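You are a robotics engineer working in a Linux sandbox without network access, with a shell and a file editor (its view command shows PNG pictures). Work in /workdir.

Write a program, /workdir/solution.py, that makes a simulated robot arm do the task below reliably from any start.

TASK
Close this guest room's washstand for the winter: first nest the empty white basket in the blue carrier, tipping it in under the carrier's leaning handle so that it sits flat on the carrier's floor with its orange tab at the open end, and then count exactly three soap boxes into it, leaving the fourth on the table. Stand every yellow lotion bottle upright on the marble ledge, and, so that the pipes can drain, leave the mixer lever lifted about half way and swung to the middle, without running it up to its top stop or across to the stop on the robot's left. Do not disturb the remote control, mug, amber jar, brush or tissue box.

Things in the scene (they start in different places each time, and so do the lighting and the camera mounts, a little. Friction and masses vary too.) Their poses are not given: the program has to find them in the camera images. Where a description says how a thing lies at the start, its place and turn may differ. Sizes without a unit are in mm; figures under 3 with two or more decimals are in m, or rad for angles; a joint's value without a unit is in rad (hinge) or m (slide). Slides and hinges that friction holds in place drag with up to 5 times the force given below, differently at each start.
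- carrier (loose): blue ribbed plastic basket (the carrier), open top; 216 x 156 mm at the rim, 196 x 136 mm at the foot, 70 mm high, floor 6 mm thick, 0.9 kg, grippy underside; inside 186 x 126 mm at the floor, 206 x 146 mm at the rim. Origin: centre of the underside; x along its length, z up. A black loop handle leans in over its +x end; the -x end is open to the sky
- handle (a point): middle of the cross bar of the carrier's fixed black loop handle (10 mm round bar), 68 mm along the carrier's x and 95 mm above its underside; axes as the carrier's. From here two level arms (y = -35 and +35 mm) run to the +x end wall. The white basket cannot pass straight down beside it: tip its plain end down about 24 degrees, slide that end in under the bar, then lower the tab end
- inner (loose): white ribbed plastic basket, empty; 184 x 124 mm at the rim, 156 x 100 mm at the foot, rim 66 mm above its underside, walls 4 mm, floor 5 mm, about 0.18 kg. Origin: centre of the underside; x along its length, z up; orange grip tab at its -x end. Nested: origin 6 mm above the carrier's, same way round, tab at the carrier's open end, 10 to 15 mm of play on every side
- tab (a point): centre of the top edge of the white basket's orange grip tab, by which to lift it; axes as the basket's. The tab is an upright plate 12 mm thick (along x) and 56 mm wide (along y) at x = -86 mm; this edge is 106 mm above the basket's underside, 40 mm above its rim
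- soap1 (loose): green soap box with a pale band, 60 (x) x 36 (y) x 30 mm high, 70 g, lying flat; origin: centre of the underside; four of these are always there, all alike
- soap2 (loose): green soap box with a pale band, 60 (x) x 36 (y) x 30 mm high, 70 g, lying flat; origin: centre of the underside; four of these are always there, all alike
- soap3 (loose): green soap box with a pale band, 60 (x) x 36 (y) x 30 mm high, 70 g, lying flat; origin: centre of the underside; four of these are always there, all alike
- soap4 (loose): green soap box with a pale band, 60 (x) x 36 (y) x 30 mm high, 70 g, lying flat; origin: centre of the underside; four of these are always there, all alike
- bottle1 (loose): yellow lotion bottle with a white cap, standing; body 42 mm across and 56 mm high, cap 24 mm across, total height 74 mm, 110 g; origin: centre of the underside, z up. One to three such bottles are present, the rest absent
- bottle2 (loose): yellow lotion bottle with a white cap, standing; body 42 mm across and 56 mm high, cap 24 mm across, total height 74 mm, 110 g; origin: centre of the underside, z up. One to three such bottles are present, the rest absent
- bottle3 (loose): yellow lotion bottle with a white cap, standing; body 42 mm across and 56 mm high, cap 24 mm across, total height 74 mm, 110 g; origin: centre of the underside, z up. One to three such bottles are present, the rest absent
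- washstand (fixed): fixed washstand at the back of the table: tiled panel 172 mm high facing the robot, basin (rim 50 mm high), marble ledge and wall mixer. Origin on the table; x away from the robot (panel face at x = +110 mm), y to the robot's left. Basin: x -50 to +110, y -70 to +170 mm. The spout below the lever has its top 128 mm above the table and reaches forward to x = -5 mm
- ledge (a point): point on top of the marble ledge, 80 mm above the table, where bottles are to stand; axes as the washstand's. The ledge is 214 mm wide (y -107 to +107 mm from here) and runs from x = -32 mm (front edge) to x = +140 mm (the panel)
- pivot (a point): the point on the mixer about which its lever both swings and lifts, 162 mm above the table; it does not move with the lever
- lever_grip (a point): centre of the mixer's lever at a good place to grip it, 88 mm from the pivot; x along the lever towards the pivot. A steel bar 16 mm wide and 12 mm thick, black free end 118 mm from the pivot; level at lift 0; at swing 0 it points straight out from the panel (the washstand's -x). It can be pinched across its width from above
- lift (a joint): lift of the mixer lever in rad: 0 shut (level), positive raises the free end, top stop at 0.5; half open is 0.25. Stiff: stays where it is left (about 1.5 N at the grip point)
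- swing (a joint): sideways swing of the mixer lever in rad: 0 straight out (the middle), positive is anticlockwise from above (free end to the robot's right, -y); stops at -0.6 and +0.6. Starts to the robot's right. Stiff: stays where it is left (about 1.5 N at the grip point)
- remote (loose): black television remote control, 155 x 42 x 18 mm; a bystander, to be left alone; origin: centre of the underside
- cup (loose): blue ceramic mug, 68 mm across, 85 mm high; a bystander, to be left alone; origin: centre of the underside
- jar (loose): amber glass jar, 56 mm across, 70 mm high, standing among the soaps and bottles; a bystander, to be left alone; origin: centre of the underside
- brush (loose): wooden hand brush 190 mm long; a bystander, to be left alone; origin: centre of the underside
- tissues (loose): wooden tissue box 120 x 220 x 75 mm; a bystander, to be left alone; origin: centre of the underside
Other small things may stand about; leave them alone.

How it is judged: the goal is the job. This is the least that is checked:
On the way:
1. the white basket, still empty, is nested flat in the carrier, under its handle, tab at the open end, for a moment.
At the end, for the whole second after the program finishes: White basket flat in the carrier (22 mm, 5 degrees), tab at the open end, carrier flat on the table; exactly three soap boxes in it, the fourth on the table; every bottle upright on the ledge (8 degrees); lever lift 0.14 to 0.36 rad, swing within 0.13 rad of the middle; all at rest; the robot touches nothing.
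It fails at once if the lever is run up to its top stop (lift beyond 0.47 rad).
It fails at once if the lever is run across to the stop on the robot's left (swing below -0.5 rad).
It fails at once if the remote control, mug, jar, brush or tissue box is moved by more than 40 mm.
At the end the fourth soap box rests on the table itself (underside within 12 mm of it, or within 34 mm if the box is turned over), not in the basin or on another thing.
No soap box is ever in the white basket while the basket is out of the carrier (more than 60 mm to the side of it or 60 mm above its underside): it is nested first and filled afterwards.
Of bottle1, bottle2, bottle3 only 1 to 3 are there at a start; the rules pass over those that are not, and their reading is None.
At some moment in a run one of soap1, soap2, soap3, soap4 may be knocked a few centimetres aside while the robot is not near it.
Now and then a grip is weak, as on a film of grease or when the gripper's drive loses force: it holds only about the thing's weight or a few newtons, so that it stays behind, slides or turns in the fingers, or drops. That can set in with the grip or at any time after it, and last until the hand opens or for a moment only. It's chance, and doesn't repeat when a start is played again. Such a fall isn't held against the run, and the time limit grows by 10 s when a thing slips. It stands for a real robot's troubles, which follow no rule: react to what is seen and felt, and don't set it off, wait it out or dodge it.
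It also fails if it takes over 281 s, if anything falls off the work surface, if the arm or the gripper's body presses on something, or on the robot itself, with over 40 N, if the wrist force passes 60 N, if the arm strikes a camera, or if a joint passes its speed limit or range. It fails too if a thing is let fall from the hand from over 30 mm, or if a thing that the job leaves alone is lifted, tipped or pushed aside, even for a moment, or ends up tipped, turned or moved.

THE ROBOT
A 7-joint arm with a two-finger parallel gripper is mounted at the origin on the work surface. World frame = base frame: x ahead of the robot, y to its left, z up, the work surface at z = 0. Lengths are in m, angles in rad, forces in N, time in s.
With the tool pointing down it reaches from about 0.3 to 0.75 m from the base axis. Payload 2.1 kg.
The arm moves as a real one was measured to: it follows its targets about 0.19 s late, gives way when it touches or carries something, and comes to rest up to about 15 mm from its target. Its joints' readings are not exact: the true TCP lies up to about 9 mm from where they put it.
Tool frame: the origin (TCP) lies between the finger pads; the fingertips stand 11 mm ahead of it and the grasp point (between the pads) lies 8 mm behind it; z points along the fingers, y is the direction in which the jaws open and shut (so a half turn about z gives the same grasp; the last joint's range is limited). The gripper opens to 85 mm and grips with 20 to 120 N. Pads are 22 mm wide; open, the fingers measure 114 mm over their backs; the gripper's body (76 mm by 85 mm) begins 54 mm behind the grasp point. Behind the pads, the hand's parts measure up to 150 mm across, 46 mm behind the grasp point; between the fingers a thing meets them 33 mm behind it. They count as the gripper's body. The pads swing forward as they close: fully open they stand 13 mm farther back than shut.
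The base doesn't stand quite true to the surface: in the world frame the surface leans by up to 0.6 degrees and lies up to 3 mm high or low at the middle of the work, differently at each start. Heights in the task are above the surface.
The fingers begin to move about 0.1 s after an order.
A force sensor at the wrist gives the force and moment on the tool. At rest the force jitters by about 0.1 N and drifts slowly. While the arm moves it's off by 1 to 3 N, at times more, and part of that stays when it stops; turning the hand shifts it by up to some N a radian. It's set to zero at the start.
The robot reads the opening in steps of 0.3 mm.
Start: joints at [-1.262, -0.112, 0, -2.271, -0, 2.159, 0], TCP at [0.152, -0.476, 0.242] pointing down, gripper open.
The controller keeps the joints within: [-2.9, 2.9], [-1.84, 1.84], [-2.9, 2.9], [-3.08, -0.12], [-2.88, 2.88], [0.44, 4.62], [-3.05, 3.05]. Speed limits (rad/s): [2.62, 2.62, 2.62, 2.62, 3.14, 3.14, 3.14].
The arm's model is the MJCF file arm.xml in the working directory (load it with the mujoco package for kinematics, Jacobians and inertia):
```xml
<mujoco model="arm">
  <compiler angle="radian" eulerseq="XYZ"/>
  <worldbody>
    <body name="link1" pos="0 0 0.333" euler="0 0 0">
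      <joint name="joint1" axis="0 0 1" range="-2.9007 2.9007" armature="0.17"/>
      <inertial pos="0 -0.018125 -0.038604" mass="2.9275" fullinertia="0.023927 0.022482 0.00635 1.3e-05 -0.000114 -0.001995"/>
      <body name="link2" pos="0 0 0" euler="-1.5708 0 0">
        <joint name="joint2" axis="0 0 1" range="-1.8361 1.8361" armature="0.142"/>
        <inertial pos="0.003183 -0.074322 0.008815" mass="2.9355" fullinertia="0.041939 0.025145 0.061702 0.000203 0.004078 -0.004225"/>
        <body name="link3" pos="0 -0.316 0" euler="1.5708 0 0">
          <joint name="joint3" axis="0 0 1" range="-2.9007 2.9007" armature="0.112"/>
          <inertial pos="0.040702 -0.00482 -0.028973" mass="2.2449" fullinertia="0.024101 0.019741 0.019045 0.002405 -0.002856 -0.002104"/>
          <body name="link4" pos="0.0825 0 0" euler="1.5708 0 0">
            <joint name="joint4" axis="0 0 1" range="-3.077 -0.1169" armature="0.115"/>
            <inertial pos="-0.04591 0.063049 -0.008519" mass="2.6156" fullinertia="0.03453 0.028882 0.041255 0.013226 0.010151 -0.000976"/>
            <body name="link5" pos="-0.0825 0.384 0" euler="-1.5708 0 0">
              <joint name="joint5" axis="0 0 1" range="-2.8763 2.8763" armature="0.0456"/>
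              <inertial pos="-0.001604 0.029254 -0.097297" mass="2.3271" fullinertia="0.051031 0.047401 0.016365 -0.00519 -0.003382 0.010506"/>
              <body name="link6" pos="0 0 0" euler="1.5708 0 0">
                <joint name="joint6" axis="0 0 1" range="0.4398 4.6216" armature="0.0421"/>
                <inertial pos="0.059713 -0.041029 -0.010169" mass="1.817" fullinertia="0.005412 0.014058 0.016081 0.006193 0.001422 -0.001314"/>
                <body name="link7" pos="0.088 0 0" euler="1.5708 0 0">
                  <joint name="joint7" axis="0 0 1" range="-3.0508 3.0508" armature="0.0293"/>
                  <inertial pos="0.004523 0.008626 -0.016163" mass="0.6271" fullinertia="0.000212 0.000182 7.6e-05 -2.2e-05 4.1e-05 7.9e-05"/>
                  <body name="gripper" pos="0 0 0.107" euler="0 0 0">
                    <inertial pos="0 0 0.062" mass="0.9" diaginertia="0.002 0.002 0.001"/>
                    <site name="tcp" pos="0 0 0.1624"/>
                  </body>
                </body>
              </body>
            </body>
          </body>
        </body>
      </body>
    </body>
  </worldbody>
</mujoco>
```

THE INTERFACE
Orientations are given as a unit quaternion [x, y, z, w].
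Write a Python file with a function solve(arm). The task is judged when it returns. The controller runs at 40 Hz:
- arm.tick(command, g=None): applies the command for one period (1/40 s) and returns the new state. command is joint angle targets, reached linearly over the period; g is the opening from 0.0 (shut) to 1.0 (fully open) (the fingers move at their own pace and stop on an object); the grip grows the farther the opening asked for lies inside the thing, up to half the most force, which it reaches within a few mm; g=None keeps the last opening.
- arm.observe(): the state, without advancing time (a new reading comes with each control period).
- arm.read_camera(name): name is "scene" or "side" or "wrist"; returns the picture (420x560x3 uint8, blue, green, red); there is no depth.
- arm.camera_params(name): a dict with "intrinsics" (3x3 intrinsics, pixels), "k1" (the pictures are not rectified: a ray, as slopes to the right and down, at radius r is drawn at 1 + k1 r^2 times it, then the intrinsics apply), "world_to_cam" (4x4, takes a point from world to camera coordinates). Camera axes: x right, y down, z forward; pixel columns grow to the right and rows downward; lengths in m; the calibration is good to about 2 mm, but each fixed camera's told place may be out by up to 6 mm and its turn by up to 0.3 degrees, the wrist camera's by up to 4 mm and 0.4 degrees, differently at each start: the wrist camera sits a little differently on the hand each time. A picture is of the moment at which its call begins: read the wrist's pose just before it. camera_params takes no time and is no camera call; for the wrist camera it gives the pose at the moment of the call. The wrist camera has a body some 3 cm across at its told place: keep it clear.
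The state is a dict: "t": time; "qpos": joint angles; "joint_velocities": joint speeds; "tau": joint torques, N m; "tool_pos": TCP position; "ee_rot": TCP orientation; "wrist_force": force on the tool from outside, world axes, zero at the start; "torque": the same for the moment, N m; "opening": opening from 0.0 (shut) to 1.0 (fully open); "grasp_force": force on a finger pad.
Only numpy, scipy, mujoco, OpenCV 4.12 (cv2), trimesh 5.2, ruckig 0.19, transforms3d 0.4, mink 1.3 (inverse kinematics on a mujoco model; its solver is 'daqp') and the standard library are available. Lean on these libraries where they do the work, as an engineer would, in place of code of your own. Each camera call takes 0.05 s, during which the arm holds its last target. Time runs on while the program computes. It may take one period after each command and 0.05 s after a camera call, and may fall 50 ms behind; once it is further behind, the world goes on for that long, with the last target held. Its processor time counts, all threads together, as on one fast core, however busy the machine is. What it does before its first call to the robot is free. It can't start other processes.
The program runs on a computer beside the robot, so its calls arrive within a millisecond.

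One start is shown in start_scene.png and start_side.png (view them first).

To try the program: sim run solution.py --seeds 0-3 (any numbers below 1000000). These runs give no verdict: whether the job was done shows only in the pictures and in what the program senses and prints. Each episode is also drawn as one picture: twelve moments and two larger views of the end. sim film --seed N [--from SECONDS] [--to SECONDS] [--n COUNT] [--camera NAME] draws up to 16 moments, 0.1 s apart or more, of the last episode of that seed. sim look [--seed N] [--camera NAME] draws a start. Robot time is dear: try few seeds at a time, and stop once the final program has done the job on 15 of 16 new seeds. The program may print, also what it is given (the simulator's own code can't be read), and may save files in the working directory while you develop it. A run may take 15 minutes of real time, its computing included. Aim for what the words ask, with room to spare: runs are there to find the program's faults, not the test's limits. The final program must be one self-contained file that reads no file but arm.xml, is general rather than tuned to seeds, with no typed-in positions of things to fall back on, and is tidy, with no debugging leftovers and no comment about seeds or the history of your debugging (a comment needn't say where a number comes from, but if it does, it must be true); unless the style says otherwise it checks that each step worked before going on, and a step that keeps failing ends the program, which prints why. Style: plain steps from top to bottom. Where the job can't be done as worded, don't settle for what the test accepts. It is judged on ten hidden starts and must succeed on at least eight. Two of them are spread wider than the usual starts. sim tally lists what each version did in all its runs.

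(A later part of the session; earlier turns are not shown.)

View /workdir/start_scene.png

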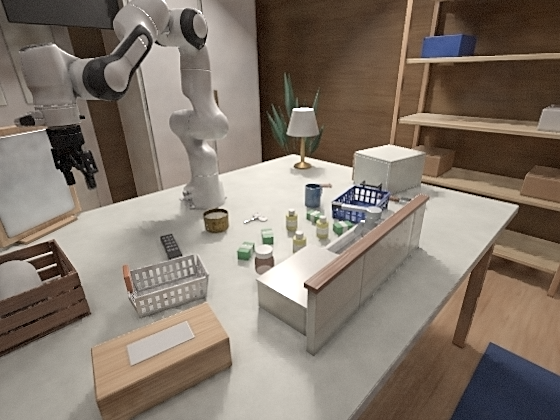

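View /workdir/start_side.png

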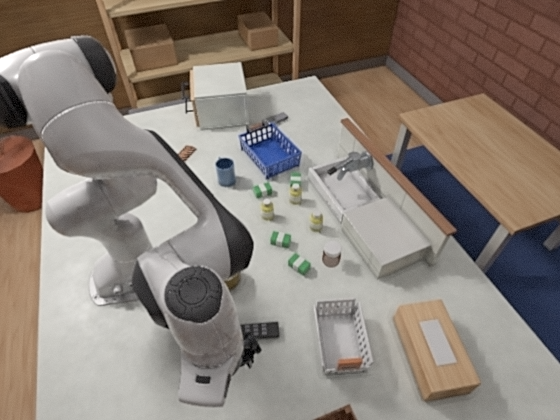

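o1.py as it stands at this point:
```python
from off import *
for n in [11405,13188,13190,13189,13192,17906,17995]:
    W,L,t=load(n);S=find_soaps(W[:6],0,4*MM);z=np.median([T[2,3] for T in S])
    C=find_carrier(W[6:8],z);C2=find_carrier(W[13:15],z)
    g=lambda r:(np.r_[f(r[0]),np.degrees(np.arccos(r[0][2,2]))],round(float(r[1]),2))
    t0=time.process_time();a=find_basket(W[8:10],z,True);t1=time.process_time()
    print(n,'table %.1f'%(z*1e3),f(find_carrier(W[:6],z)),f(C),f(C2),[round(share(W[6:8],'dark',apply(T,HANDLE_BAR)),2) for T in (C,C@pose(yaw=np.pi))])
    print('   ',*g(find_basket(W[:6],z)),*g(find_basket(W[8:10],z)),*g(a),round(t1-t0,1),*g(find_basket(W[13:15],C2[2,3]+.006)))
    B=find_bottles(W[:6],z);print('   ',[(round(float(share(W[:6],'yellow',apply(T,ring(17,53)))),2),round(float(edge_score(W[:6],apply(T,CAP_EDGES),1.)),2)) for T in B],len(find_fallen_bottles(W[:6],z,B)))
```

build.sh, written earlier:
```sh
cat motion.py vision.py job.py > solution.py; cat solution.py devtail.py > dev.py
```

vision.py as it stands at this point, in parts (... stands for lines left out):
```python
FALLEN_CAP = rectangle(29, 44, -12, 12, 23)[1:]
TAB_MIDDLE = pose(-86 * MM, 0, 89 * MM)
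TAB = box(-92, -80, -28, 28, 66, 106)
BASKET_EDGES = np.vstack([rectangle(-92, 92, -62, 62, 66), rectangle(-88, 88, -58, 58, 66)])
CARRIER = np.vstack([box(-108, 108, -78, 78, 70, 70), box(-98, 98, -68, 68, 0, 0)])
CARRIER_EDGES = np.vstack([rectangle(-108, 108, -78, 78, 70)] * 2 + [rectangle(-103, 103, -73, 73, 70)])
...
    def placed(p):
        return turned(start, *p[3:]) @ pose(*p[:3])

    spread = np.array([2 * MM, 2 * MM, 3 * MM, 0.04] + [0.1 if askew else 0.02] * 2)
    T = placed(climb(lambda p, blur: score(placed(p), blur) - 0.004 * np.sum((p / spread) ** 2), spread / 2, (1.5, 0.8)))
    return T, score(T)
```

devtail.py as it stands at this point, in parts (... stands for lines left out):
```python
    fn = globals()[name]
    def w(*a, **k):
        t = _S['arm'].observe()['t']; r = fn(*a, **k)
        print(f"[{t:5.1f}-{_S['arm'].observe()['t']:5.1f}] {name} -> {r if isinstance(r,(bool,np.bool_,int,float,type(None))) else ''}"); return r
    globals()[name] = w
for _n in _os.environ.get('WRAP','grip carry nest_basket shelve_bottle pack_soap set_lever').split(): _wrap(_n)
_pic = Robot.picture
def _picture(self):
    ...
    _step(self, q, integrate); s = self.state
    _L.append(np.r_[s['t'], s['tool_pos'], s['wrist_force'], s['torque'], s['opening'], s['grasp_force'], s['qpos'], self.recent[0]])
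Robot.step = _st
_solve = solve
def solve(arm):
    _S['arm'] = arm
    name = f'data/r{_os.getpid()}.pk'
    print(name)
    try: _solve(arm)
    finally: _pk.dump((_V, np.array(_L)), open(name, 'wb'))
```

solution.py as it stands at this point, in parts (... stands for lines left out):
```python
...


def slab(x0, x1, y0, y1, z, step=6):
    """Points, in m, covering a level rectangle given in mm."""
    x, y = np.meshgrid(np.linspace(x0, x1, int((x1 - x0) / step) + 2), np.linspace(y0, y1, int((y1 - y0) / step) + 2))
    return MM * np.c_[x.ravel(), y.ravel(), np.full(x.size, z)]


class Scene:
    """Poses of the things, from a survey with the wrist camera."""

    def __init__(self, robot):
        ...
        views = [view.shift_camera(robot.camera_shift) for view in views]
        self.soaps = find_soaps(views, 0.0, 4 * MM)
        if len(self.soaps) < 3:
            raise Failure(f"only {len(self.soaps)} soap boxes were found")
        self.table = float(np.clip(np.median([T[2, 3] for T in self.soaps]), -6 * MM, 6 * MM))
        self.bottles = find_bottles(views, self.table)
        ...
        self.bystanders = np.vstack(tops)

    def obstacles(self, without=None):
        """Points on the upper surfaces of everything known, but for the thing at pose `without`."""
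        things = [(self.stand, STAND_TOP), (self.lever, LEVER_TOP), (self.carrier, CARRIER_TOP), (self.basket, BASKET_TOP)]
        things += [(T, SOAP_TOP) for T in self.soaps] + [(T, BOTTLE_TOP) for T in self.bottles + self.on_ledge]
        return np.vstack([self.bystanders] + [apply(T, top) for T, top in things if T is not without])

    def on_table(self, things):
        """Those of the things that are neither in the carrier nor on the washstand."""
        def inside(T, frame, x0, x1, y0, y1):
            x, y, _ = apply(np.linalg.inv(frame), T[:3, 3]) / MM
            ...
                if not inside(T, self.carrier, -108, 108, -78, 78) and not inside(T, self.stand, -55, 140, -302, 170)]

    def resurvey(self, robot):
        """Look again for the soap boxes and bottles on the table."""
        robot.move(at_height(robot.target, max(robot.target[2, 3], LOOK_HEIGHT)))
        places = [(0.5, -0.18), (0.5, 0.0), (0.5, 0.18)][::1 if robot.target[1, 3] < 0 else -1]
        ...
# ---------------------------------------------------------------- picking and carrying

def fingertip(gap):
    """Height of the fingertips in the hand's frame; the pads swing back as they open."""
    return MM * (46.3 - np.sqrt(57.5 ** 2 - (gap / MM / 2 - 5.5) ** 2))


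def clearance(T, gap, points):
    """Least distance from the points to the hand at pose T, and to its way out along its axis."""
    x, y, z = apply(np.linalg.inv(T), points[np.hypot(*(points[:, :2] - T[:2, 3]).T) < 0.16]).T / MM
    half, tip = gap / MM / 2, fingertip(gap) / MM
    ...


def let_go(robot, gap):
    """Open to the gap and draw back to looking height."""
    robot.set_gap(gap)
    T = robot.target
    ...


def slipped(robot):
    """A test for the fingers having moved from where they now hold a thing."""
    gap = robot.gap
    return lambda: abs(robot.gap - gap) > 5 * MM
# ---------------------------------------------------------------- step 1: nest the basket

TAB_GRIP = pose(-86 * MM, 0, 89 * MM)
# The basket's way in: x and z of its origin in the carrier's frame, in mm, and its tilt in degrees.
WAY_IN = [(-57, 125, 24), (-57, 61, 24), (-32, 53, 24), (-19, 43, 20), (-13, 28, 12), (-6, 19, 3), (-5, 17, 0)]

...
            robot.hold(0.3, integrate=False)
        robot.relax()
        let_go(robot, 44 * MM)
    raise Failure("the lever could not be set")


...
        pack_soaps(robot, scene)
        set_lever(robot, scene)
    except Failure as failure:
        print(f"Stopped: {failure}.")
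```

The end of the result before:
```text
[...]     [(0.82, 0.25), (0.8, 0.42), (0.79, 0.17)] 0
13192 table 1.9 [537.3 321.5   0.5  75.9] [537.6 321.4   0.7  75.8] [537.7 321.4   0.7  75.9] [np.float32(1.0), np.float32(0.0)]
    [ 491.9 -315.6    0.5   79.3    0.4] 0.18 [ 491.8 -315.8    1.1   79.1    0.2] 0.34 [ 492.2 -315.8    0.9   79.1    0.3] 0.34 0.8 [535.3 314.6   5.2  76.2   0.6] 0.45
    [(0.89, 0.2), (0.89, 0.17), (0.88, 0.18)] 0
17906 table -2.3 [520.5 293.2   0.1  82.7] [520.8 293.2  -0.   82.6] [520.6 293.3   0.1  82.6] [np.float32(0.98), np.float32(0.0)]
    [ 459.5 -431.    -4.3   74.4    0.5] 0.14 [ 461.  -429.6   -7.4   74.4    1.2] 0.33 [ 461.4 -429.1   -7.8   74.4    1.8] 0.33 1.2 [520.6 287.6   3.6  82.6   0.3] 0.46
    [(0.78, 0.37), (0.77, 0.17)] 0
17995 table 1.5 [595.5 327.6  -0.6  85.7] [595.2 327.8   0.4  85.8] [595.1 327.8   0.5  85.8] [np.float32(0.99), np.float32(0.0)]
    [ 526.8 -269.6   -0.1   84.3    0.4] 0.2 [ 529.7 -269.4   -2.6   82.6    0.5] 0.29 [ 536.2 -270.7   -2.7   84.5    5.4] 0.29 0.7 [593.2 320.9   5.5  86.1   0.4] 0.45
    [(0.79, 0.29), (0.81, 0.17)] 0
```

```bash
cd /workdir; python - <<'E'
s=open('vision.py').read()
s=s.replace("rectangle(-88, 88, -58, 58, 66)])","rectangle(-88, 88, -58, 58, 66),\n                          rectangle(-74, 74, -46, 46, 5), rectangle(-92, -80, -28, 28, 106)])")
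s=s.replace("np.array([2 * MM, 2 * MM, 3 * MM, 0.04]","np.array([1.5 * MM, 1.5 * MM, 3 * MM, 0.04]")
open('vision.py','w').write(s)
E
sh build.sh; python o1.py | grep -v -E 'table|\[\('
```

```text
    [ 469.2 -284.    -0.5   98.1    0.6] 0.18 [ 469.3 -282.9   -1.6   98.2    1.1] 0.35 [ 469.4 -282.7   -1.9   98.3    1.4] 0.35 1.0 [510.3 380.5  10.   73.6   0.8] 0.39
    [ 371.9 -349.5   -1.9   87.3    0.3] 0.11 [ 372.1 -350.9   -5.1   87.3    0.5] 0.3 [ 369.7 -354.2   -8.4   87.3    2.3] 0.29 0.8 [468.4 374.    2.4 105.8   0.4] 0.37
    [ 461.9 -411.4   -5.    74.7    0.3] 0.13 [ 463.7 -412.1   -8.4   74.6    0.5] 0.33 [ 463.7 -409.    -6.7   74.5    2. ] 0.34 0.9 [536.9 328.9   3.8  75.6   0.3] 0.38
    [ 467.1 -435.8   -5.1   78.1    0.2] 0.13 [ 469.  -436.4   -8.8   78.2    0.9] 0.36 [ 468.4 -433.8   -6.5   78.4    1.5] 0.38 1.1 [467.7 375.4  -0.8  92.3   0.6] 0.36
    [ 491.4 -316.     1.6   79.1    0.4] 0.18 [ 490.9 -315.4    0.8   79.     0.9] 0.36 [ 490.8 -315.3    0.8   78.9    1.1] 0.36 0.9 [534.4 315.6   5.9  76.2   0.6] 0.39
    [ 458.1 -430.6   -4.7   74.4    0.9] 0.12 [ 461.1 -431.2   -9.6   74.5    0.5] 0.31 [ 459.9 -428.8   -7.8   74.2    1.8] 0.33 1.1 [519.7 288.2   3.8  82.4   0.7] 0.4
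    [ 526.5 -269.3   -0.3   84.1    0.5] 0.2 [ 528.1 -269.5   -1.    84.5    0.7] 0.34 [ 525.5 -269.5   -1.4   84.2    1.2] 0.35 0.7 [592.5 321.5   5.8  86.1   0.8] 0.39
```

```bash
cd /workdir; sed -i 's/rectangle(-92, -80, -28, 28, 106)\])/rectangle(-92, -80, -28, 28, 104)])/' vision.py
cat > job.py <<'E'


# ---------------------------------------------------------------- what is where

LOOK_HEIGHT = 0.2
# Hand places from which the wrist camera covers the table in reach, the washstand, and the corners of the table.
TABLE_SURVEY = [(0.44, -0.40, 0.35), (0.44, -0.15, 0.35), (0.44, 0.10, 0.35), (0.44, 0.35, 0.35)]
STAND_SURVEY = [(0.67, 0.12, 0.32), (0.67, -0.12, 0.32)]
CORNER_SURVEY = [(0.56, -0.42, 0.32), (0.36, -0.45, 0.35), (0.36, 0.0, 0.35), (0.36, 0.42, 0.35), (0.56, 0.40, 0.32)]
MIDDLE_SURVEY = [(0.53, -0.2, 0.35), (0.44, 0.0, 0.35), (0.53, 0.2, 0.35)]


def slab(x0, x1, y0, y1, z, step=6):
    """Points, in m, covering a level rectangle given in mm."""
    x, y = np.meshgrid(np.linspace(x0, x1, int((x1 - x0) / step) + 2), np.linspace(y0, y1, int((y1 - y0) / step) + 2))
    return MM * np.c_[x.ravel(), y.ravel(), np.full(x.size, z)]


def along(edges):
    return np.linspace(edges[:, 0], edges[:, 1], 36).reshape(-1, 3)


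# Upper surfaces, which the hand has to keep clear of.
SOAP_TOP = slab(-30, 30, -18, 18, 30)
BOTTLE_TOP = np.vstack([ring(21, 56), ring(12, 74)])
FALLEN_TOP = slab(-30, 44, -21, 21, 42)
JAR_TOP = np.vstack([ring(30, 70, 36), ring(15, 70)])
BASKET_TOP = along(BASKET_EDGES)
CARRIER_TOP = np.vstack([along(CARRIER_EDGES), slab(63, 113, -40, 40, 100)])
STAND_TOP = np.vstack([slab(-62, 110, -302, -88, 80, 10), slab(-50, 110, -70, 170, 50, 10),
                       slab(104, 136, -330, 260, 172, 10)])
LEVER_TOP = slab(-120, 20, -9, 9, 7)


def survey(robot, places):
    """Views from the places, starting at the nearer end of the list."""
    if distance(pose(*places[-1]), robot.target) < distance(pose(*places[0]), robot.target):
        places = places[::-1]
    return [robot.look_from(pose(*place)) for place in places]


def within(T, frame, x0, x1, y0, y1):
    x, y, _ = apply(np.linalg.inv(frame), T[:3, 3]) / MM
    return x0 < x < x1 and y0 < y < y1


class Scene:
    """Poses of the things, from a survey with the wrist camera."""

    def __init__(self, robot):
        views = survey(robot, TABLE_SURVEY) + survey(robot, STAND_SURVEY)
        robot.camera_shift = calibrate_camera(views)
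        views = [view.shift_camera(robot.camera_shift) for view in views]
        self.stand = find_stand(views[-2:])
        self.lever = lever_pose(self.stand, 0.0, 0.0)
        try:
            self.find_loose_things(views, least_soaps=4)
        except Failure:
            views += survey(robot, CORNER_SURVEY)
            self.find_loose_things(views, least_soaps=3)
        self.fallen, self.shelved = [], []
        self.bottle_count = len(self.bottles)
        self.spots = [pose(*T[:3, 3]) for T in self.bottles + self.soaps]
        tops = [apply(T, JAR_TOP) for T in find_jars(views)]
        for colour, z, top in (("mug", 0.07, 0.085), ("dark", 0.018, 0.02)):
            cells = cv2.morphologyEx(np.uint8(plan_view(views, colour, z) > 0.8), cv2.MORPH_OPEN, np.ones((3, 3)))
            cells = PLAN[::3, ::3][(cells * IN_REACH)[::3, ::3] > 0]
            tops.append(np.c_[cells, np.full(len(cells), top)])
        self.bystanders = np.vstack(tops)

    def find_loose_things(self, views, least_soaps):
        self.soaps = find_soaps(views, 0.0, 4 * MM)
        if len(self.soaps) < least_soaps:
            raise Failure(f"only {len(self.soaps)} soap boxes were found")
        self.table = float(np.clip(np.median([T[2, 3] for T in self.soaps]), -6 * MM, 6 * MM))
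        self.soaps = [at_height(T, self.table) for T in self.soaps]
        self.bottles = find_bottles(views, self.table)
        if not self.bottles:
            raise Failure("no bottle was found")
        self.basket = find_basket(views, self.table)[0]
        self.carrier = find_carrier(views, self.table)

    def obstacles(self, without=None):
        """Points on the upper surfaces of everything known, but for the thing at pose `without`."""
        things = [(self.stand, STAND_TOP), (self.carrier, CARRIER_TOP), (self.basket, BASKET_TOP)]
        things += [(lever_pose(self.stand, swing, 0.0), LEVER_TOP) for swing in (0.15, 0.3, 0.45, 0.6)]
        things += [(T, SOAP_TOP) for T in self.soaps] + [(T, FALLEN_TOP) for T in self.fallen]
        things += [(T, BOTTLE_TOP) for T in self.bottles + self.shelved]
        return np.vstack([self.bystanders] + [apply(T, top) for T, top in things if T is not without])

    def on_table(self, things):
        """Those of the things that are neither in the carrier nor on the washstand."""
        return [T for T in things
                if not within(T, self.carrier, -108, 108, -78, 78) and not within(T, self.stand, -55, 140, -302, 170)]

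    def on_ledge(self, things):
        return [T for T in things if within(T, self.stand @ LEDGE, -32, 140, -107, 107)]

    def resurvey(self, robot, places=MIDDLE_SURVEY):
        """Look again for the soap boxes and bottles on the table."""
        views = survey(robot, places)
        self.soaps = self.on_table(find_soaps(views, self.table))
        self.bottles = self.on_table(find_bottles(views, self.table))
        self.fallen = self.on_table(find_fallen_bottles(views, self.table, self.bottles))

    def look_closely(self, robot, things, thing, T):
        """Look down from above hand pose T and update the things in sight.

        Returns the new index in the list `things` of the one that was at pose `thing`, or None if it is not seen."""
        index = next(i for i, other in enumerate(things) if other is thing)
        view = robot.look_from(pose(*thing[:2, 3], thing[2, 3] + LOOK_HEIGHT, yaw_of(T)))
        soaps = [fit_edges([view], SOAP_EDGES, soap, z_spread=0.1 * MM) for soap in find_soaps([view], self.table)]
        bottles = find_bottles([view], self.table)
        update(self.soaps, self.on_table(soaps))
        update(self.bottles, self.on_table(bottles))
        if things is self.fallen:
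            update(self.fallen, find_fallen_bottles([view], thing[2, 3], bottles + self.shelved))
        return None if things[index] is thing else index


def update(known, found):
    """Replace known poses by the nearest of those newly found."""
    old, new = set(range(len(known))), set(range(len(found)))
    for gap, i, j in sorted((distance(known[i], found[j]), i, j) for i in old for j in new):
        if gap < 70 * MM and i in old and j in new:
            known[i] = found[j]
            old.remove(i)
            new.remove(j)


# ---------------------------------------------------------------- picking and carrying

ENOUGH_ROOM = 3 * MM


def fingertip(gap):
    """Height of the fingertips in the hand's frame; the pads swing back as they open."""
    return MM * (46.3 - np.sqrt(57.5 ** 2 - (gap / MM / 2 - 5.5) ** 2))


def clearance(T, gap, points):
    """Least distance from the points to the hand at pose T, and to its way out along its axis."""
    x, y, z = apply(np.linalg.inv(T), points[np.hypot(*(points[:, :2] - T[:2, 3]).T) < 0.25]).T / MM
    half, tip = gap / MM / 2, fingertip(gap) / MM
    # Middle and half size along x, half size along y, underside: pads, their backs, knuckles, body, links, camera, wrist.
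    parts = np.array([[0, 11, half + 8, tip], [0, 11, half + 15, tip + 10], [0, 20, half + 33, tip + 42],
                      [0, 38, 45, 62], [0, 20, 66, 62], [-65, 27, 28, 112], [0, 50, 50, 160]])[..., None]
    outside = np.stack([np.abs(x - parts[:, 0]) - parts[:, 1], np.abs(y) - parts[:, 2], parts[:, 3] - z])
    gaps = np.linalg.norm(np.maximum(outside, 0), axis=0) + np.minimum(outside.max(0), 0)
    return MM * gaps.min(initial=50)


def way_out(T, z):
    """Hand poses that lead from T up to height z: first back along the hand's axis, then straight up."""
    back = T @ pose(z=np.clip((z - T[2, 3]) / T[2, 2], 0.01, 0.11))
    return [back, at_height(back, max(z, back[2, 3]))]


def best_pose(robot, options, gap, points):
    """The reachable hand pose with most room, preferring an upright hand and little turning, and its room.

    The room is minus infinity if none is in reach."""
    def merit(option):
        T, room = option
        turn = abs(robot.wrist_yaw(T) - robot.wrist_yaw(robot.target))
        twist = abs(robot.wrist_yaw(T) - np.arctan2(T[1, 3], T[0, 3]))
        return min(room / MM, 12) - 10 * np.arccos(min(T[2, 2], 1)) - 0.3 * turn - 0.3 * twist
    for T, room in sorted(((T, clearance(T, gap, points)) for T in options), key=merit, reverse=True):
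        if all(robot.reaches(P) for P in [T, *way_out(T, LOOK_HEIGHT)]):
            return T, room
    return options[0], -np.inf


def grip(robot, T, gap, width):
    """Come down to hand pose T and close. Returns whether something of that width is held."""
    robot.set_gap(gap, wait=False)
    robot.move(*way_out(T, max(robot.target[2, 3] - 0.02, T[2, 3] + 0.09))[::-1], T @ pose(z=0.055), speed=0.2)
    robot.settle()
    pushed = robot.pushed(6)
    for _ in range(3):
        arrived = robot.move(T, speed=0.07, stop=pushed)
        robot.hold(0.15, integrate=arrived)
        if arrived or pushed():
            break
    if np.linalg.norm(robot.hand[:3, 3] - T[:3, 3]) < 4 * MM:
        robot.set_gap(0, wait=False)
        robot.hold(0.45 + 8 * (gap - width), integrate=False)
        if abs(robot.gap - width) < 7 * MM:
            return True
    let_go(robot, gap)
    return False


def let_go(robot, gap):
    """Open to the gap and draw back to looking height."""
    robot.set_gap(gap)
    T = robot.target
    robot.move(T @ pose(z=0.02), speed=0.08)
    robot.move(*way_out(T, max(LOOK_HEIGHT, T[2, 3] + 0.06)), speed=0.25)


def slipped(robot):
    """A test for the fingers having moved from where they now hold a thing."""
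    gap = robot.gap
    return lambda: abs(robot.gap - gap) > 5 * MM


def empty_handed(robot):
    """After a slip: let the fingers finish closing, and tell whether they met nothing."""
    robot.hold(0.7)
    return robot.gap < 4 * MM


def route(scene, start, end, radius):
    """Way points from start to end that keep a given distance in front of the washstand."""
    to_stand = np.linalg.inv(scene.stand)
    a, b = apply(to_stand, start), apply(to_stand, end)
    lane, low, high = -0.07 - radius, -0.302 - radius, 0.17 + radius
    line = np.linspace(a, b, 40)
    if not np.any((line[:, 0] > lane) & (line[:, 1] > low) & (line[:, 1] < high)):
        return [start, end]
    turns = [apply(scene.stand, [lane, np.clip(p[1], low, high), p[2]]) for p in (a, b) if p[0] > lane]
    return [start, *turns, end]


def carry(robot, scene, held, place, radius, thing=None):
    """Lift the thing held (its pose in the hand's frame) over everything, to above where hand pose `place` puts it.

    Returns False, with the hand open and up, if it falls on the way."""
    points = scene.obstacles(thing)
    for hang in (0.03, 0.06, 0.06):
        lost = slipped(robot)
        start, goal = robot.target @ held, place @ held
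        way = route(scene, start[:3, 3], goal[:3, 3], radius)
        track = np.vstack([np.linspace(a, b, 25) for a, b in zip(way, way[1:])])[:, :2]
        near = cKDTree(track).query(points[:, :2])[0] < radius - 0.035
        height = max(points[near & (points[:, 2] < 0.165), 2].max(initial=0), goal[2, 3], 0.075) + hang
        height += 0.02 * (start[2, 2] < 0.5)
        lift = way_out(robot.target, robot.target[2, 3] + height - start[2, 3])
        last = raised(place, height - goal[2, 3])
        first_turn, last_turn = robot.coordinates(lift[-1])[3:], robot.coordinates(last)[3:]
        covered = np.cumsum(np.linalg.norm(np.diff(way, axis=0), axis=1) + 1e-6)
        turns = []
        for point, part in zip(way[1:-1], covered / covered[-1]):
            turn = pose(0, 0, 0, *(first_turn + part * (last_turn - first_turn)))
            turns.append(pose(*([*point[:2], height] - (turn @ held)[:3, 3])) @ turn)
        if (robot.move(robot.target @ pose(z=0.01), speed=0.06, stop=lost)
                and robot.move(*lift, *turns, last, speed=0.22, stop=lost, turn_speed=1.4)):
            return True
        if empty_handed(robot):
            let_go(robot, STROKE)
            return False
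    raise Failure("the thing in the hand keeps shifting in the fingers")


def set_down(robot, place):
    """Lower the thing held towards hand pose `place` until it is borne. Returns how far above that the hand stops."""
    robot.settle()
    if robot.target[2, 3] > place[2, 3] + 0.04:
        if not robot.move(raised(place, 0.02), speed=0.08, stop=robot.pushed(6)):
            robot.move(raised(robot.hand, 0.008), speed=0.08)
    robot.feel_down(raised(place, -0.01))
    return robot.hand[2, 3] - place[2, 3]


def move_aside(robot, scene, things, index, grips, gap, width, plan_grip):
    """Move a thing that cannot be gripped as the job needs to a free spot on the table where it can."""
    thing = things[index]
    points = scene.obstacles(thing)
    T, room = best_pose(robot, grips, gap, points)
    if room < ENOUGH_ROOM:
        return False
    held = np.linalg.inv(T) @ thing
    free = [spot for spot in scene.spots if np.hypot(*(points[:, :2] - spot[:2, 3]).T).min() > 48 * MM]
    goals = [spot @ pose(yaw=yaw) for spot in free for yaw in np.arange(8) * np.pi / 4]
    goals = [goal for goal in goals if clearance(goal @ np.linalg.inv(held), gap, points) > 2 * ENOUGH_ROOM
             and robot.reaches(goal @ np.linalg.inv(held))]
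    goal = next((goal for goal in goals if plan_grip(robot, goal, points)[1] > 2 * ENOUGH_ROOM), None)
    if goal is None or not grip(robot, T, gap, width):
        return False
    del things[index]
    if not carry(robot, scene, held, goal @ np.linalg.inv(held), 0.085):
        return False
    set_down(robot, goal @ np.linalg.inv(held))
    let_go(robot, gap)
    things.append(goal)
    return True


# ---------------------------------------------------------------- step 1: nest the basket

TAB_GAP = 45 * MM
# The basket's way in: x and z of its origin in the carrier's frame, in mm, and its tilt in degrees.
WAY_IN = [pose(x * MM, 0, z * MM, pitch=np.radians(tilt)) for x, z, tilt in
          [(-57, 125, 24), (-57, 61, 24), (-32, 53, 24), (-19, 43, 20), (-13, 28, 12), (-6, 19, 3), (-5, 17, 0)]]
NESTED = pose(-5 * MM, 0, 6 * MM)


def look_at_both_ends(robot, T, hand_yaw):
    """Two views of the basket or the carrier, from above its two ends."""
    ends = [pose(*at_height(T @ pose(x), 0.25)[:3, 3], hand_yaw) @ pose(0.035) for x in (-0.05, 0.05)]
    return [robot.look_from(end) for end in sorted(ends, key=lambda end: distance(end, robot.target))]


def measure_basket(views, z):
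    """The basket's pose in close views, whether it stands level at height z or askew."""
    try:
        T, fit = find_basket(views, z)
    except Failure:
        T, fit = None, 0
    if fit < 0.29 or abs(T[2, 3] - z) > 9 * MM:
        askew, askew_fit = find_basket(views, z, askew=True)
        if askew_fit > fit + 0.02:
            T = askew
    return T if T[2, 2] < np.cos(0.06) else pose(*T[:3, 3], yaw_of(T))


def is_nested(scene):
    T = np.linalg.inv(scene.carrier) @ scene.basket
    return distance(T, pose()) < 20 * MM and abs(T[2, 3] - NESTED[2, 3]) < 8 * MM and T[0, 0] > 0.97 and T[2, 2] > 0.997


def tab_outline(robot):
    """First and last picture rows of the tab held between the fingers."""
    view = robot.picture()
    column = int(view.project(view.hand[:3, 3])[0])
    rows = np.nonzero(view.mask("orange")[170:, column - 14:column + 14].mean(1) > 0.5)[0]
    return np.percentile(rows, [0, 100]) if len(rows) else np.zeros(2)


def tip_in(robot, scene, side):
    """Take the basket by its tab and try to tip it into the carrier."""
    start = scene.basket
    if not grip(robot, start @ side, TAB_GAP, 12 * MM):
        return
    # The pads square the tab; the hand may only be off along it and in height.
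    _, y, z = (np.linalg.inv(start @ side) @ robot.hand)[:3, 3] @ side[:3, :3].T
    to_hand = pose(0, y, z) @ side
    held = np.linalg.inv(to_hand)
    way = [scene.carrier @ T @ to_hand for T in WAY_IN]
    x, y, z = apply(np.linalg.inv(scene.carrier) @ start, [0.092, 0, 0.066]) / MM
    half_in = 55 < x < 103 and abs(y) < 20 and z < 88
    if half_in:
        way = way[max(2, np.argmin([np.linalg.norm(T[:3, 3] - robot.hand[:3, 3]) for T in way])):]
    else:
        outline = tab_outline(robot)
        if not carry(robot, scene, held, scene.carrier @ pose(-0.057, 0, 0.095) @ to_hand, 0.15, start):
            return
        if np.abs(tab_outline(robot) - outline).max() > 8:
            print("The basket has shifted in the fingers; setting it down for a new grip.")
            if carry(robot, scene, held, scene.basket_home @ to_hand, 0.15, start):
                set_down(robot, scene.basket_home @ to_hand)
                let_go(robot, TAB_GAP)
            scene.basket = scene.basket_home
            return
    scene.basket = scene.carrier @ NESTED
    lost = slipped(robot)
    robot.move(way[0], speed=0.1 if not half_in else 0.04, turn_speed=0.6)
    robot.settle()
    pushed = robot.pushed(10)
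    if robot.move(*way[1:], speed=0.05, turn_speed=0.35, stop=lambda: lost() or pushed()):
        robot.feel_down(raised(way[-1], -0.02))
    elif not empty_handed(robot):
        robot.relax()
        robot.feel_down(raised(robot.target, -0.03), limit=3)
    let_go(robot, TAB_GAP)


def nest_basket(robot, scene):
    def best_side():
        sides = [TAB_MIDDLE @ pose(yaw=turn) for turn in (-np.pi / 2, np.pi / 2)]
        sides = [side for side in sides if all(robot.reaches(T @ side) for T in (scene.basket, scene.carrier @ WAY_IN[1]))]
        if not sides:
            raise Failure("the basket's tab is out of reach")
        return min(sides, key=lambda side: abs(yaw_of(scene.carrier @ side)))

    def find_again(z):
        """Look where the basket should be, and failing that all over the table."""
        views = look_at_both_ends(robot, scene.basket, hand_yaw + wrap(yaw_of(scene.basket) - yaw_of(scene.carrier)))
        try:
            scene.basket = measure_basket(views, z)
            return views
        except Failure:
            scene.basket = find_basket(survey(robot, TABLE_SURVEY), scene.table, askew=True)[0]
            views = look_at_both_ends(robot, scene.basket, 0.0)
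            scene.basket = measure_basket(views, scene.table)
            return views

    hand_yaw = yaw_of(scene.carrier @ best_side())
    scene.carrier = find_carrier(look_at_both_ends(robot, scene.carrier, hand_yaw), scene.table)
    find_again(scene.table)
    scene.basket_home = scene.basket
    for _ in range(4):
        tip_in(robot, scene, best_side())
        in_carrier = distance(scene.basket, scene.carrier) < 0.06
        views = find_again((scene.carrier @ NESTED)[2, 3] if in_carrier else scene.table)
        if distance(scene.basket, scene.carrier) < 0.06:
            scene.carrier = find_carrier(views, scene.carrier[2, 3])
        if is_nested(scene):
            scene.basket = pose(*at_height(scene.basket, (scene.carrier @ NESTED)[2, 3])[:3, 3], yaw_of(scene.basket))
            return
        print("The basket is not nested yet; trying again.")
    raise Failure("the basket could not be nested in the carrier")


# ---------------------------------------------------------------- step 2: bottles onto the ledge

BOTTLE_GAP = 62 * MM
LEDGE_SPOTS = [pose(x * MM, y * MM) for x in (18, 70) for y in (-62, 0, 62)]


def plan_bottle_grip(robot, bottle, points):
    options = [bottle @ pose(z=41 * MM, yaw=yaw, pitch=lean) for yaw in np.arange(24) * np.pi / 12 for lean in (0, -0.3, 0.3)]
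    return best_pose(robot, options, BOTTLE_GAP, points)


def plan_fallen_grip(robot, fallen, points):
    """The hand leans half a right angle towards the cap, so as to lean as far the other way once the bottle stands."""
    options = [fallen @ pose(6 * MM, 0, 23 * MM, pitch=np.pi / 4) @ pose(yaw=yaw) for yaw in (0, np.pi)]
    return best_pose(robot, options, BOTTLE_GAP, points)


def check_ledge(robot, scene):
    """Look at the ledge and note the bottles on it."""
    view = robot.look_from(scene.stand @ LEDGE @ pose(0.07, 0, 0.2))
    z = (scene.stand @ LEDGE)[2, 3]
    scene.shelved = scene.on_ledge(find_bottles([view], z))
    scene.fallen = scene.on_table(scene.fallen) + scene.on_ledge(find_fallen_bottles([view], z, scene.shelved))


def shelve_bottle(robot, scene):
    """Try to stand one more bottle on the ledge. Returns whether all went as planned."""
    standing = bool(scene.bottles)
    things, plan_grip = (scene.bottles, plan_bottle_grip) if standing else (scene.fallen, plan_fallen_grip)
    thing, T, room = max(((thing, *plan_grip(robot, thing, scene.obstacles(thing))) for thing in things), key=lambda p: p[2])
    index = scene.look_closely(robot, things, thing, T if standing else pose())
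    if index is None:
        return False
    thing = things[index]
    points = scene.obstacles(thing)
    T, room = plan_grip(robot, thing, points)
    if room < ENOUGH_ROOM and not standing:
        grips = [thing @ pose(0, 0, 21 * MM, yaw, lean) for yaw in (0, np.pi) for lean in (0, -0.3, 0.3)]
        return move_aside(robot, scene, things, index, grips, BOTTLE_GAP, 42 * MM, plan_grip)
    if room < 0:
        raise Failure("there is no room for the hand round a bottle")
    held = np.linalg.inv(T) @ (thing if standing else thing @ FALLEN)
    for spot in (scene.stand @ LEDGE @ spot for spot in LEDGE_SPOTS):
        if all(distance(spot, other) > 50 * MM for other in scene.shelved + scene.fallen if other is not thing):
            options = [spot @ pose(yaw=yaw) @ np.linalg.inv(held) for yaw in np.arange(24) * np.pi / 12]
            place, room = best_pose(robot, options, BOTTLE_GAP, points)
            if room > ENOUGH_ROOM:
                break
    else:
        raise Failure("there is no free spot in reach on the ledge")
    if not grip(robot, T, BOTTLE_GAP, 42 * MM):
        return False
    del things[index]
    if not carry(robot, scene, held, place, 0.085):
        return False
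    set_down(robot, place)
    let_go(robot, BOTTLE_GAP)
    before = len(scene.shelved)
    check_ledge(robot, scene)
    return len(scene.shelved) > before


def shelve_bottles(robot, scene):
    for _ in range(9):
        if not (scene.bottles or scene.fallen):
            scene.resurvey(robot)
            if not (scene.bottles or scene.fallen):
                if len(scene.shelved) >= scene.bottle_count:
                    return
                scene.resurvey(robot, CORNER_SURVEY + MIDDLE_SURVEY[::-1])
                check_ledge(robot, scene)
        elif not shelve_bottle(robot, scene):
            print("A bottle did not reach the ledge; looking again.")
            scene.resurvey(robot)
            check_ledge(robot, scene)
    raise Failure(f"only {len(scene.shelved)} of {scene.bottle_count} bottles could be stood on the ledge")


# ---------------------------------------------------------------- step 3: three soap boxes into the basket

SOAP_GAP = 73 * MM
# Boxes lie crosswise in a row; the places after the first three are for when one has landed out of line.
SLOTS = [pose(x * MM, 0, 5 * MM, np.pi / 2) for x in (-47, -4, 39, *range(-47, 40, 6))]


def plan_soap_grip(robot, soap, points):
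    """End to end, so that the jaws open across the basket."""
    options = [soap @ pose(z=21 * MM, yaw=yaw, pitch=lean) for yaw in (-np.pi / 2, np.pi / 2) for lean in (0, -0.25, 0.25)]
    return best_pose(robot, options, SOAP_GAP, points)


def look_into_basket(robot, scene):
    """The green area in the basket, in box tops, and the pose of the emptiest slot."""
    view = robot.look_from(pose(*apply(scene.basket, [0, 0, LOOK_HEIGHT + 0.02]), yaw_of(robot.target)) @ pose(0.045))
    area = share([view], "green", apply(scene.basket, slab(-80, 80, -52, 52, 35, 2))) * 160 * 104 / (42 * 36)
    slots = [scene.basket @ slot for slot in SLOTS]
    return area, min(slots, key=lambda slot: max(share([view], "green", apply(slot, slab(-30, 30, -17, 17, 30, 3))), 0.04))


def take_soap(robot, scene):
    """Grip the soap box that has most room round it. Returns its pose and the hand's, or None."""
    for _ in range(4):
        plans = [(soap, *plan_soap_grip(robot, soap, scene.obstacles(soap))) for soap in scene.soaps]
        soap, T, _ = max(plans, key=lambda plan: plan[2])
        index = scene.look_closely(robot, scene.soaps, soap, T)
        if index is None:
            return None
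        plans = [plan_soap_grip(robot, soap, scene.obstacles(soap)) for soap in scene.soaps]
        (T, room), most = plans[index], max(room for _, room in plans)
        if room > ENOUGH_ROOM and room > min(most, 8 * MM) - MM:
            return (scene.soaps.pop(index), T) if grip(robot, T, SOAP_GAP, 60 * MM) else None
        if most <= ENOUGH_ROOM:
            def side_grips(soap):
                return [soap @ pose(x, 0, 22 * MM, yaw, lean)
                        for x in (0, -0.01, 0.01) for yaw in (0, np.pi) for lean in (0, -0.3, 0.3)]
            soap, T, _ = max(((soap, *best_pose(robot, side_grips(soap), 50 * MM, scene.obstacles(soap)))
                              for soap in scene.soaps), key=lambda plan: plan[2])
            index = scene.look_closely(robot, scene.soaps, soap, T)
            if index is None or not move_aside(robot, scene, scene.soaps, index, side_grips(scene.soaps[index]),
                                               50 * MM, 36 * MM, plan_soap_grip):
                return None
    return None


def pack_soaps(robot, scene):
    count, area, slot = 0, 0.0, scene.basket @ SLOTS[0]
    for _ in range(8):
        if not scene.soaps:
            raise Failure("no soap box lies flat on the table any more")
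        taken = take_soap(robot, scene)
        if taken:
            soap, T = taken
            held = np.linalg.inv(T) @ soap
            options = [slot @ pose(yaw=yaw) @ np.linalg.inv(held) for yaw in (0, np.pi)]
            options.sort(key=lambda place: -place[:3, 0] @ scene.basket[:3, 0])
            # An upright hand keeps its camera over the tab, inside the carrier's outline.
            if T[2, 2] > 0.999 and robot.reaches(options[0]):
                options = options[:1]
            place, _ = best_pose(robot, options, 68 * MM, scene.obstacles())
            released = False
            if carry(robot, scene, held, place, 0.085):
                set_down(robot, place)
                released = robot.gap > 25 * MM
                let_go(robot, 68 * MM)
            before = area
            area, slot = look_into_basket(robot, scene)
            if area > before + (0.15 if released else 0.45):
                count += 1
                if count == 3:
                    return
                continue
        print("A soap box did not reach the basket; looking again.")
        scene.resurvey(robot)
    raise Failure(f"only {count} soap boxes could be put in the basket")


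def check_table(robot, scene):
    scene.resurvey(robot)
    if len(scene.soaps) > 1:
        raise Failure(f"{len(scene.soaps)} soap boxes are still on the table")
    if not scene.soaps:
        print("The fourth soap box is not seen lying flat on the table.")


# ---------------------------------------------------------------- step 4: the lever

LEVER_GOAL = np.array([0.0, 0.25])
LEVER_GRIP = pose(-80 * MM)
LEVER_GAP = 44 * MM


def measure_lever(robot, scene):
    """The lever's frame, and its swing and lift, from two views."""
    places = [scene.stand @ pose(0.01, y, 0.28) for y in (-0.04, 0.11)]
    return find_lever([robot.look_from(T) for T in sorted(places, key=lambda T: distance(T, robot.target))], scene.stand)


def turn_lever(robot, lever, angles):
    """With the lever in the fingers, move the hand round the pivot until the lever is at its goal."""
    stand = lever @ np.linalg.inv(lever_pose(np.eye(4), *angles))
    held = np.linalg.inv(lever) @ robot.target
    offset = angles - lever_angles(stand, robot.hand[:3, 3])
    lost, pushed, aim = slipped(robot), robot.pushed(25), angles
    # The arm gives way under the lever's drag, so each push is followed by one for what is left.
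    for _ in range(4):
        left = LEVER_GOAL - offset - lever_angles(stand, robot.hand[:3, 3])
        if np.abs(left).max() < 0.01:
            break
        arc = [lever_pose(stand, *(aim + part * left)) @ held for part in np.linspace(0.2, 1, 5)]
        aim = aim + left
        if not robot.move(*arc, speed=0.03, stop=lambda: lost() or pushed(), integrate=False):
            break
        robot.hold(0.3, integrate=False)
    robot.relax()


def set_lever(robot, scene):
    for _ in range(5):
        lever, angles = measure_lever(robot, scene)
        if np.abs(angles - LEVER_GOAL).max() < 0.06:
            return angles
        if grip(robot, lever @ LEVER_GRIP, LEVER_GAP, 16 * MM):
            turn_lever(robot, lever, angles)
            let_go(robot, LEVER_GAP)
    raise Failure("the lever could not be set")


def solve(arm):
    robot = Robot(arm)
    try:
        scene = Scene(robot)
        nest_basket(robot, scene)
        shelve_bottles(robot, scene)
        pack_soaps(robot, scene)
        check_table(robot, scene)
        swing, lift = set_lever(robot, scene)
    except Failure as failure:
        print(f"Stopped: {failure}.")
        return
    print(f"Done: basket nested, 3 soap boxes in it, {len(scene.shelved)} bottle(s) on the ledge, "
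          f"lever at swing {swing:.2f} and lift {lift:.2f} rad.")
E
python - <<'E'
s=open('job.py').read()
s=s.replace("        self.lever = lever_pose(self.stand, 0.0, 0.0)\n","")
open('job.py','w').write(s)
s=open('devtail.py').read()
s=s.replace("'grip carry nest_basket shelve_bottle pack_soap set_lever'","'nest_basket shelve_bottles pack_soaps move_aside set_down tab_outline tip_in'")
s=s.replace("{r if isinstance(r,(bool,np.bool_,int,float,type(None))) else ''}","{np.round(r,4) if r is not None else ''}")
s=s.replace("_solve = solve","""_grip = grip
def grip(robot, T, gap, width):
    r = _grip(robot, T, gap, width); print(f"[{robot.state['t']:5.1f}] grip {r} w={robot.gap*1e3:.1f} F={robot.state['grasp_force']:.0f} room={_S.get('room',0)*1e3:.1f} lean={np.arccos(min(T[2,2],1)):.2f}"); return r
_bp = best_pose
def best_pose(*a):
    r = _bp(*a); _S.setdefault('bp', {})[r[0].tobytes()] = r[1]; return r
_g2 = grip
def grip(robot, T, gap, width):
    _S['room'] = _S.get('bp', {}).get(T.tobytes(), np.nan); return _g2(robot, T, gap, width)
_isn = is_nested
def is_nested(scene):
    T = np.linalg.inv(scene.carrier) @ scene.basket; print('nested?', T[:3, 3] * 1e3, np.degrees([yaw_of(T), np.arccos(min(T[2, 2], 1))]).round(1)); return _isn(scene)
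_solve = solve""")
s=s.replace("    finally: _pk","""    finally:
        L = np.array(_L); g = L[:, 11]; w = (g > 1) & (g < 45) & (np.abs(np.gradient(L[:, 10])) < 0.004)
        if w.sum() > 8: print('weak at', np.unique(L[w, 0].astype(int)))
        _pk""")
open('devtail.py','w').write(s)
E
sh build.sh; python -m pyflakes solution.py 2>/dev/null; sim run dev.py --seeds 7-10
```

```text
seed 7: ran (167.58 s, 3.56 s of it while the program computed)
  peaks (forces smoothed over 0.04 s; joint_speed as a share of its limit): {'wrist_N': 12.26, 'joint_speed': 0.54}
  printed:
    data/r24431.pk
    [ 28.8] grip True w=11.2 F=59 room=nan lean=0.00
    [ 28.8- 29.0] tab_outline -> [ 45. 214.]
    [ 33.8- 34.7] tab_outline -> [ 44. 214.]
    [ 25.2- 44.3] tip_in -> 
    nested? [-5.168  0.022  4.852] [0.1 0. ]
    [ 15.1- 47.7] nest_basket -> 
    [ 54.1] grip True w=40.1 F=61 room=17.9 lean=0.00
    [ 57.2- 61.7] set_down -> 0.0034
    [ 71.1] grip True w=40.1 F=61 room=15.9 lean=0.00
    [ 75.3- 79.7] set_down -> 0.0014
    [ 47.7- 90.5] shelve_bottles -> 
    [ 96.0] grip True w=58.5 F=68 room=34.5 lean=0.00
    [ 99.4-103.0] set_down -> 0.0035
    [113.3] grip True w=58.2 F=68 room=29.6 lean=0.00
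    [116.5-120.8] set_down -> 0.0043
    [130.2] grip True w=58.2 F=68 room=25.9 lean=0.00
    [134.2-137.8] set_down -> 0.0046
    [ 90.5-141.2] pack_soaps -> 
    [157.1] grip True w=14.9 F=61 room=nan lean=0.03
    Done: basket nested, 3 soap boxes in it, 2 bottle(s) on the ledge, lever at swing -0.00 and lift 0.21 rad.
seed 8: ran (148.74 s, 3.27 s of it while the program computed)
  peaks (forces smoothed over 0.04 s; joint_speed as a share of its limit): {'wrist_N': 12.25, 'joint_speed': 0.62}
  printed:
    data/r24432.pk
    [ 29.4] grip True w=11.2 F=60 room=nan lean=0.00
    [ 29.4- 29.6] tab_outline -> [ 49. 220.]
    [ 34.1- 35.0] tab_outline -> [ 48. 220.]
    [ 25.2- 43.9] tip_in -> 
    nested? [-3.829 -0.229  4.731] [-0.1  0. ]
    [ 15.3- 46.5] nest_basket -> 
    [ 51.4] grip True w=40.4 F=61 room=37.3 lean=0.00
    [ 56.5- 60.7] set_down -> -0.0015
    [ 46.5- 71.3] shelve_bottles -> 
    [ 76.5] grip True w=58.5 F=68 room=35.7 lean=0.00
    [ 80.5- 84.0] set_down -> 0.0047
    [ 94.5] grip True w=58.5 F=68 room=27.7 lean=0.00
    [ 98.0-102.3] set_down -> 0.0042
    [111.8] grip True w=58.5 F=68 room=16.2 lean=0.00
    [115.3-119.7] set_down -> 0.0044
    [ 71.3-123.1] pack_soaps -> 
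    [138.2] grip True w=14.6 F=65 room=nan lean=0.02
    Done: basket nested, 3 soap boxes in it, 1 bottle(s) on the ledge, lever at swing 0.00 and lift 0.25 rad.
    weak at [51 52 53 54 55 56 57 58 59 60]
seed 9: stopped at 157.69 s: the program stopped with an error, or used up its computing time (157.69 s, 3.64 s of it while the program computed)
  peaks (forces smoothed over 0.04 s; joint_speed as a share of its limit): {'wrist_N': 11.79, 'joint_speed': 0.52}
  printed:
    Traceback (most recent call last):
      File "/workdir/dev.py", line 1375, in solve
        try: _solve(arm)
             ~~~~~~^^^^^
      File "/workdir/dev.py", line 1329, in solve
        pack_soaps(robot, scene)
        ~~~~~~~~~~^^^^^^^^^^^^^^
      File "/workdir/dev.py", line 1345, in w
        t = _S['arm'].observe()['t']; r = fn(*a, **k)
                                          ~~^^^^^^^^^
      File "/workdir/dev.py", line 1245, in pack_soaps
        taken = take_soap(robot, scene)
      File "/workdir/dev.py", line 1234, in take_soap
        if index is None or not move_aside(robot, scene, scene.soaps, index, side_grips(scene.soaps[index]),
                                ~~~~~~~~~~^^^^^^^^^^^^^^^^^^^^^^^^^^^^^^^^^^^^^^^^^^^^^^^^^^^^^^^^^^^^^^^^^^
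      File "/workdir/dev.py", line 1346, in w
        print(f"[{t:5.1f}-{_S['arm'].observe()['t']:5.1f}] {name} -> {np.round(r,4) if r is not None else ''}"); return r
                                                                      ~~~~~~~~^^^^^
    numpy._core._exceptions._UFuncOutputCastingError: Cannot cast ufunc 'multiply' output from dtype('float64') to dtype('bool') with casting rule 'same_kind'
    data/r24433.pk
    [ 27.6] grip True w=11.2 F=60 room=nan lean=0.00
    [ 27.6- 27.8] tab_outline -> [ 55. 218.]
    [ 32.6- 33.6] tab_outline -> [ 50. 218.]
    [ 24.1- 42.4] tip_in -> 
    nested? [-4.896 -1.     2.905] [-0.  0.]
    [ 15.7- 45.0] nest_basket -> 
    [ 51.9] grip True w=40.1 F=61 room=15.2 lean=0.00
    [ 54.7- 58.8] set_down -> 0.0048
    [ 68.5] grip True w=40.1 F=61 room=15.8 lean=0.00
    [ 72.6- 76.7] set_down -> 0.0053
    [ 87.1] grip True w=40.1 F=61 room=12.1 lean=0.30
    [ 91.1- 95.4] set_down -> 0.0047
    [ 45.0-106.2] shelve_bottles -> 
    [112.3] grip True w=58.5 F=67 room=17.3 lean=0.00
    [116.4-120.0] set_down -> 0.0047
    [130.0] grip True w=58.5 F=67 room=9.9 lean=0.25
    [132.4-137.4] set_down -> 0.0075
    [148.7] grip True w=34.5 F=61 room=20.2 lean=0.00
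    [151.3-155.3] set_down -> -0.0011
seed 10: ran (148.3 s, 3.25 s of it while the program computed)
  peaks (forces smoothed over 0.04 s; joint_speed as a share of its limit): {'wrist_N': 11.06, 'joint_speed': 0.53}
  printed:
    data/r24434.pk
    [ 29.1] grip True w=11.2 F=59 room=nan lean=0.00
    [ 29.1- 29.3] tab_outline -> [ 51. 217.]
    [ 34.7- 35.6] tab_outline -> [ 49. 217.]
    [ 25.6- 45.2] tip_in -> 
    nested? [-6.918  1.409  6.166] [-0.1  0. ]
    [ 15.5- 48.5] nest_basket -> 
    [ 54.3] grip True w=40.1 F=61 room=19.2 lean=0.00
    [ 56.7- 61.0] set_down -> 0.0028
    [ 48.5- 71.2] shelve_bottles -> 
    [ 77.0] grip True w=58.5 F=67 room=48.0 lean=0.00
    [ 79.9- 83.4] set_down -> 0.0061
    [ 94.3] grip True w=58.5 F=68 room=24.4 lean=0.00
    [ 98.4-102.0] set_down -> 0.0061
    [111.6] grip True w=59.5 F=14 room=17.4 lean=0.00
    [115.4-119.2] set_down -> 0.0051
    [ 71.2-122.5] pack_soaps -> 
    [137.5] grip True w=14.6 F=65 room=nan lean=0.05
    Done: basket nested, 3 soap boxes in it, 1 bottle(s) on the ledge, lever at swing 0.00 and lift 0.21 rad.
    weak at [111 112 113 114 115 116 117 118 119]
seed 7 drawn, picture: /workdir/pics/film_23_7.png
seed 8 drawn, picture: /workdir/pics/film_23_8.png
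seed 9 drawn, picture: /workdir/pics/film_23_9.png
seed 10 drawn, picture: /workdir/pics/film_23_10.png
4 run
```

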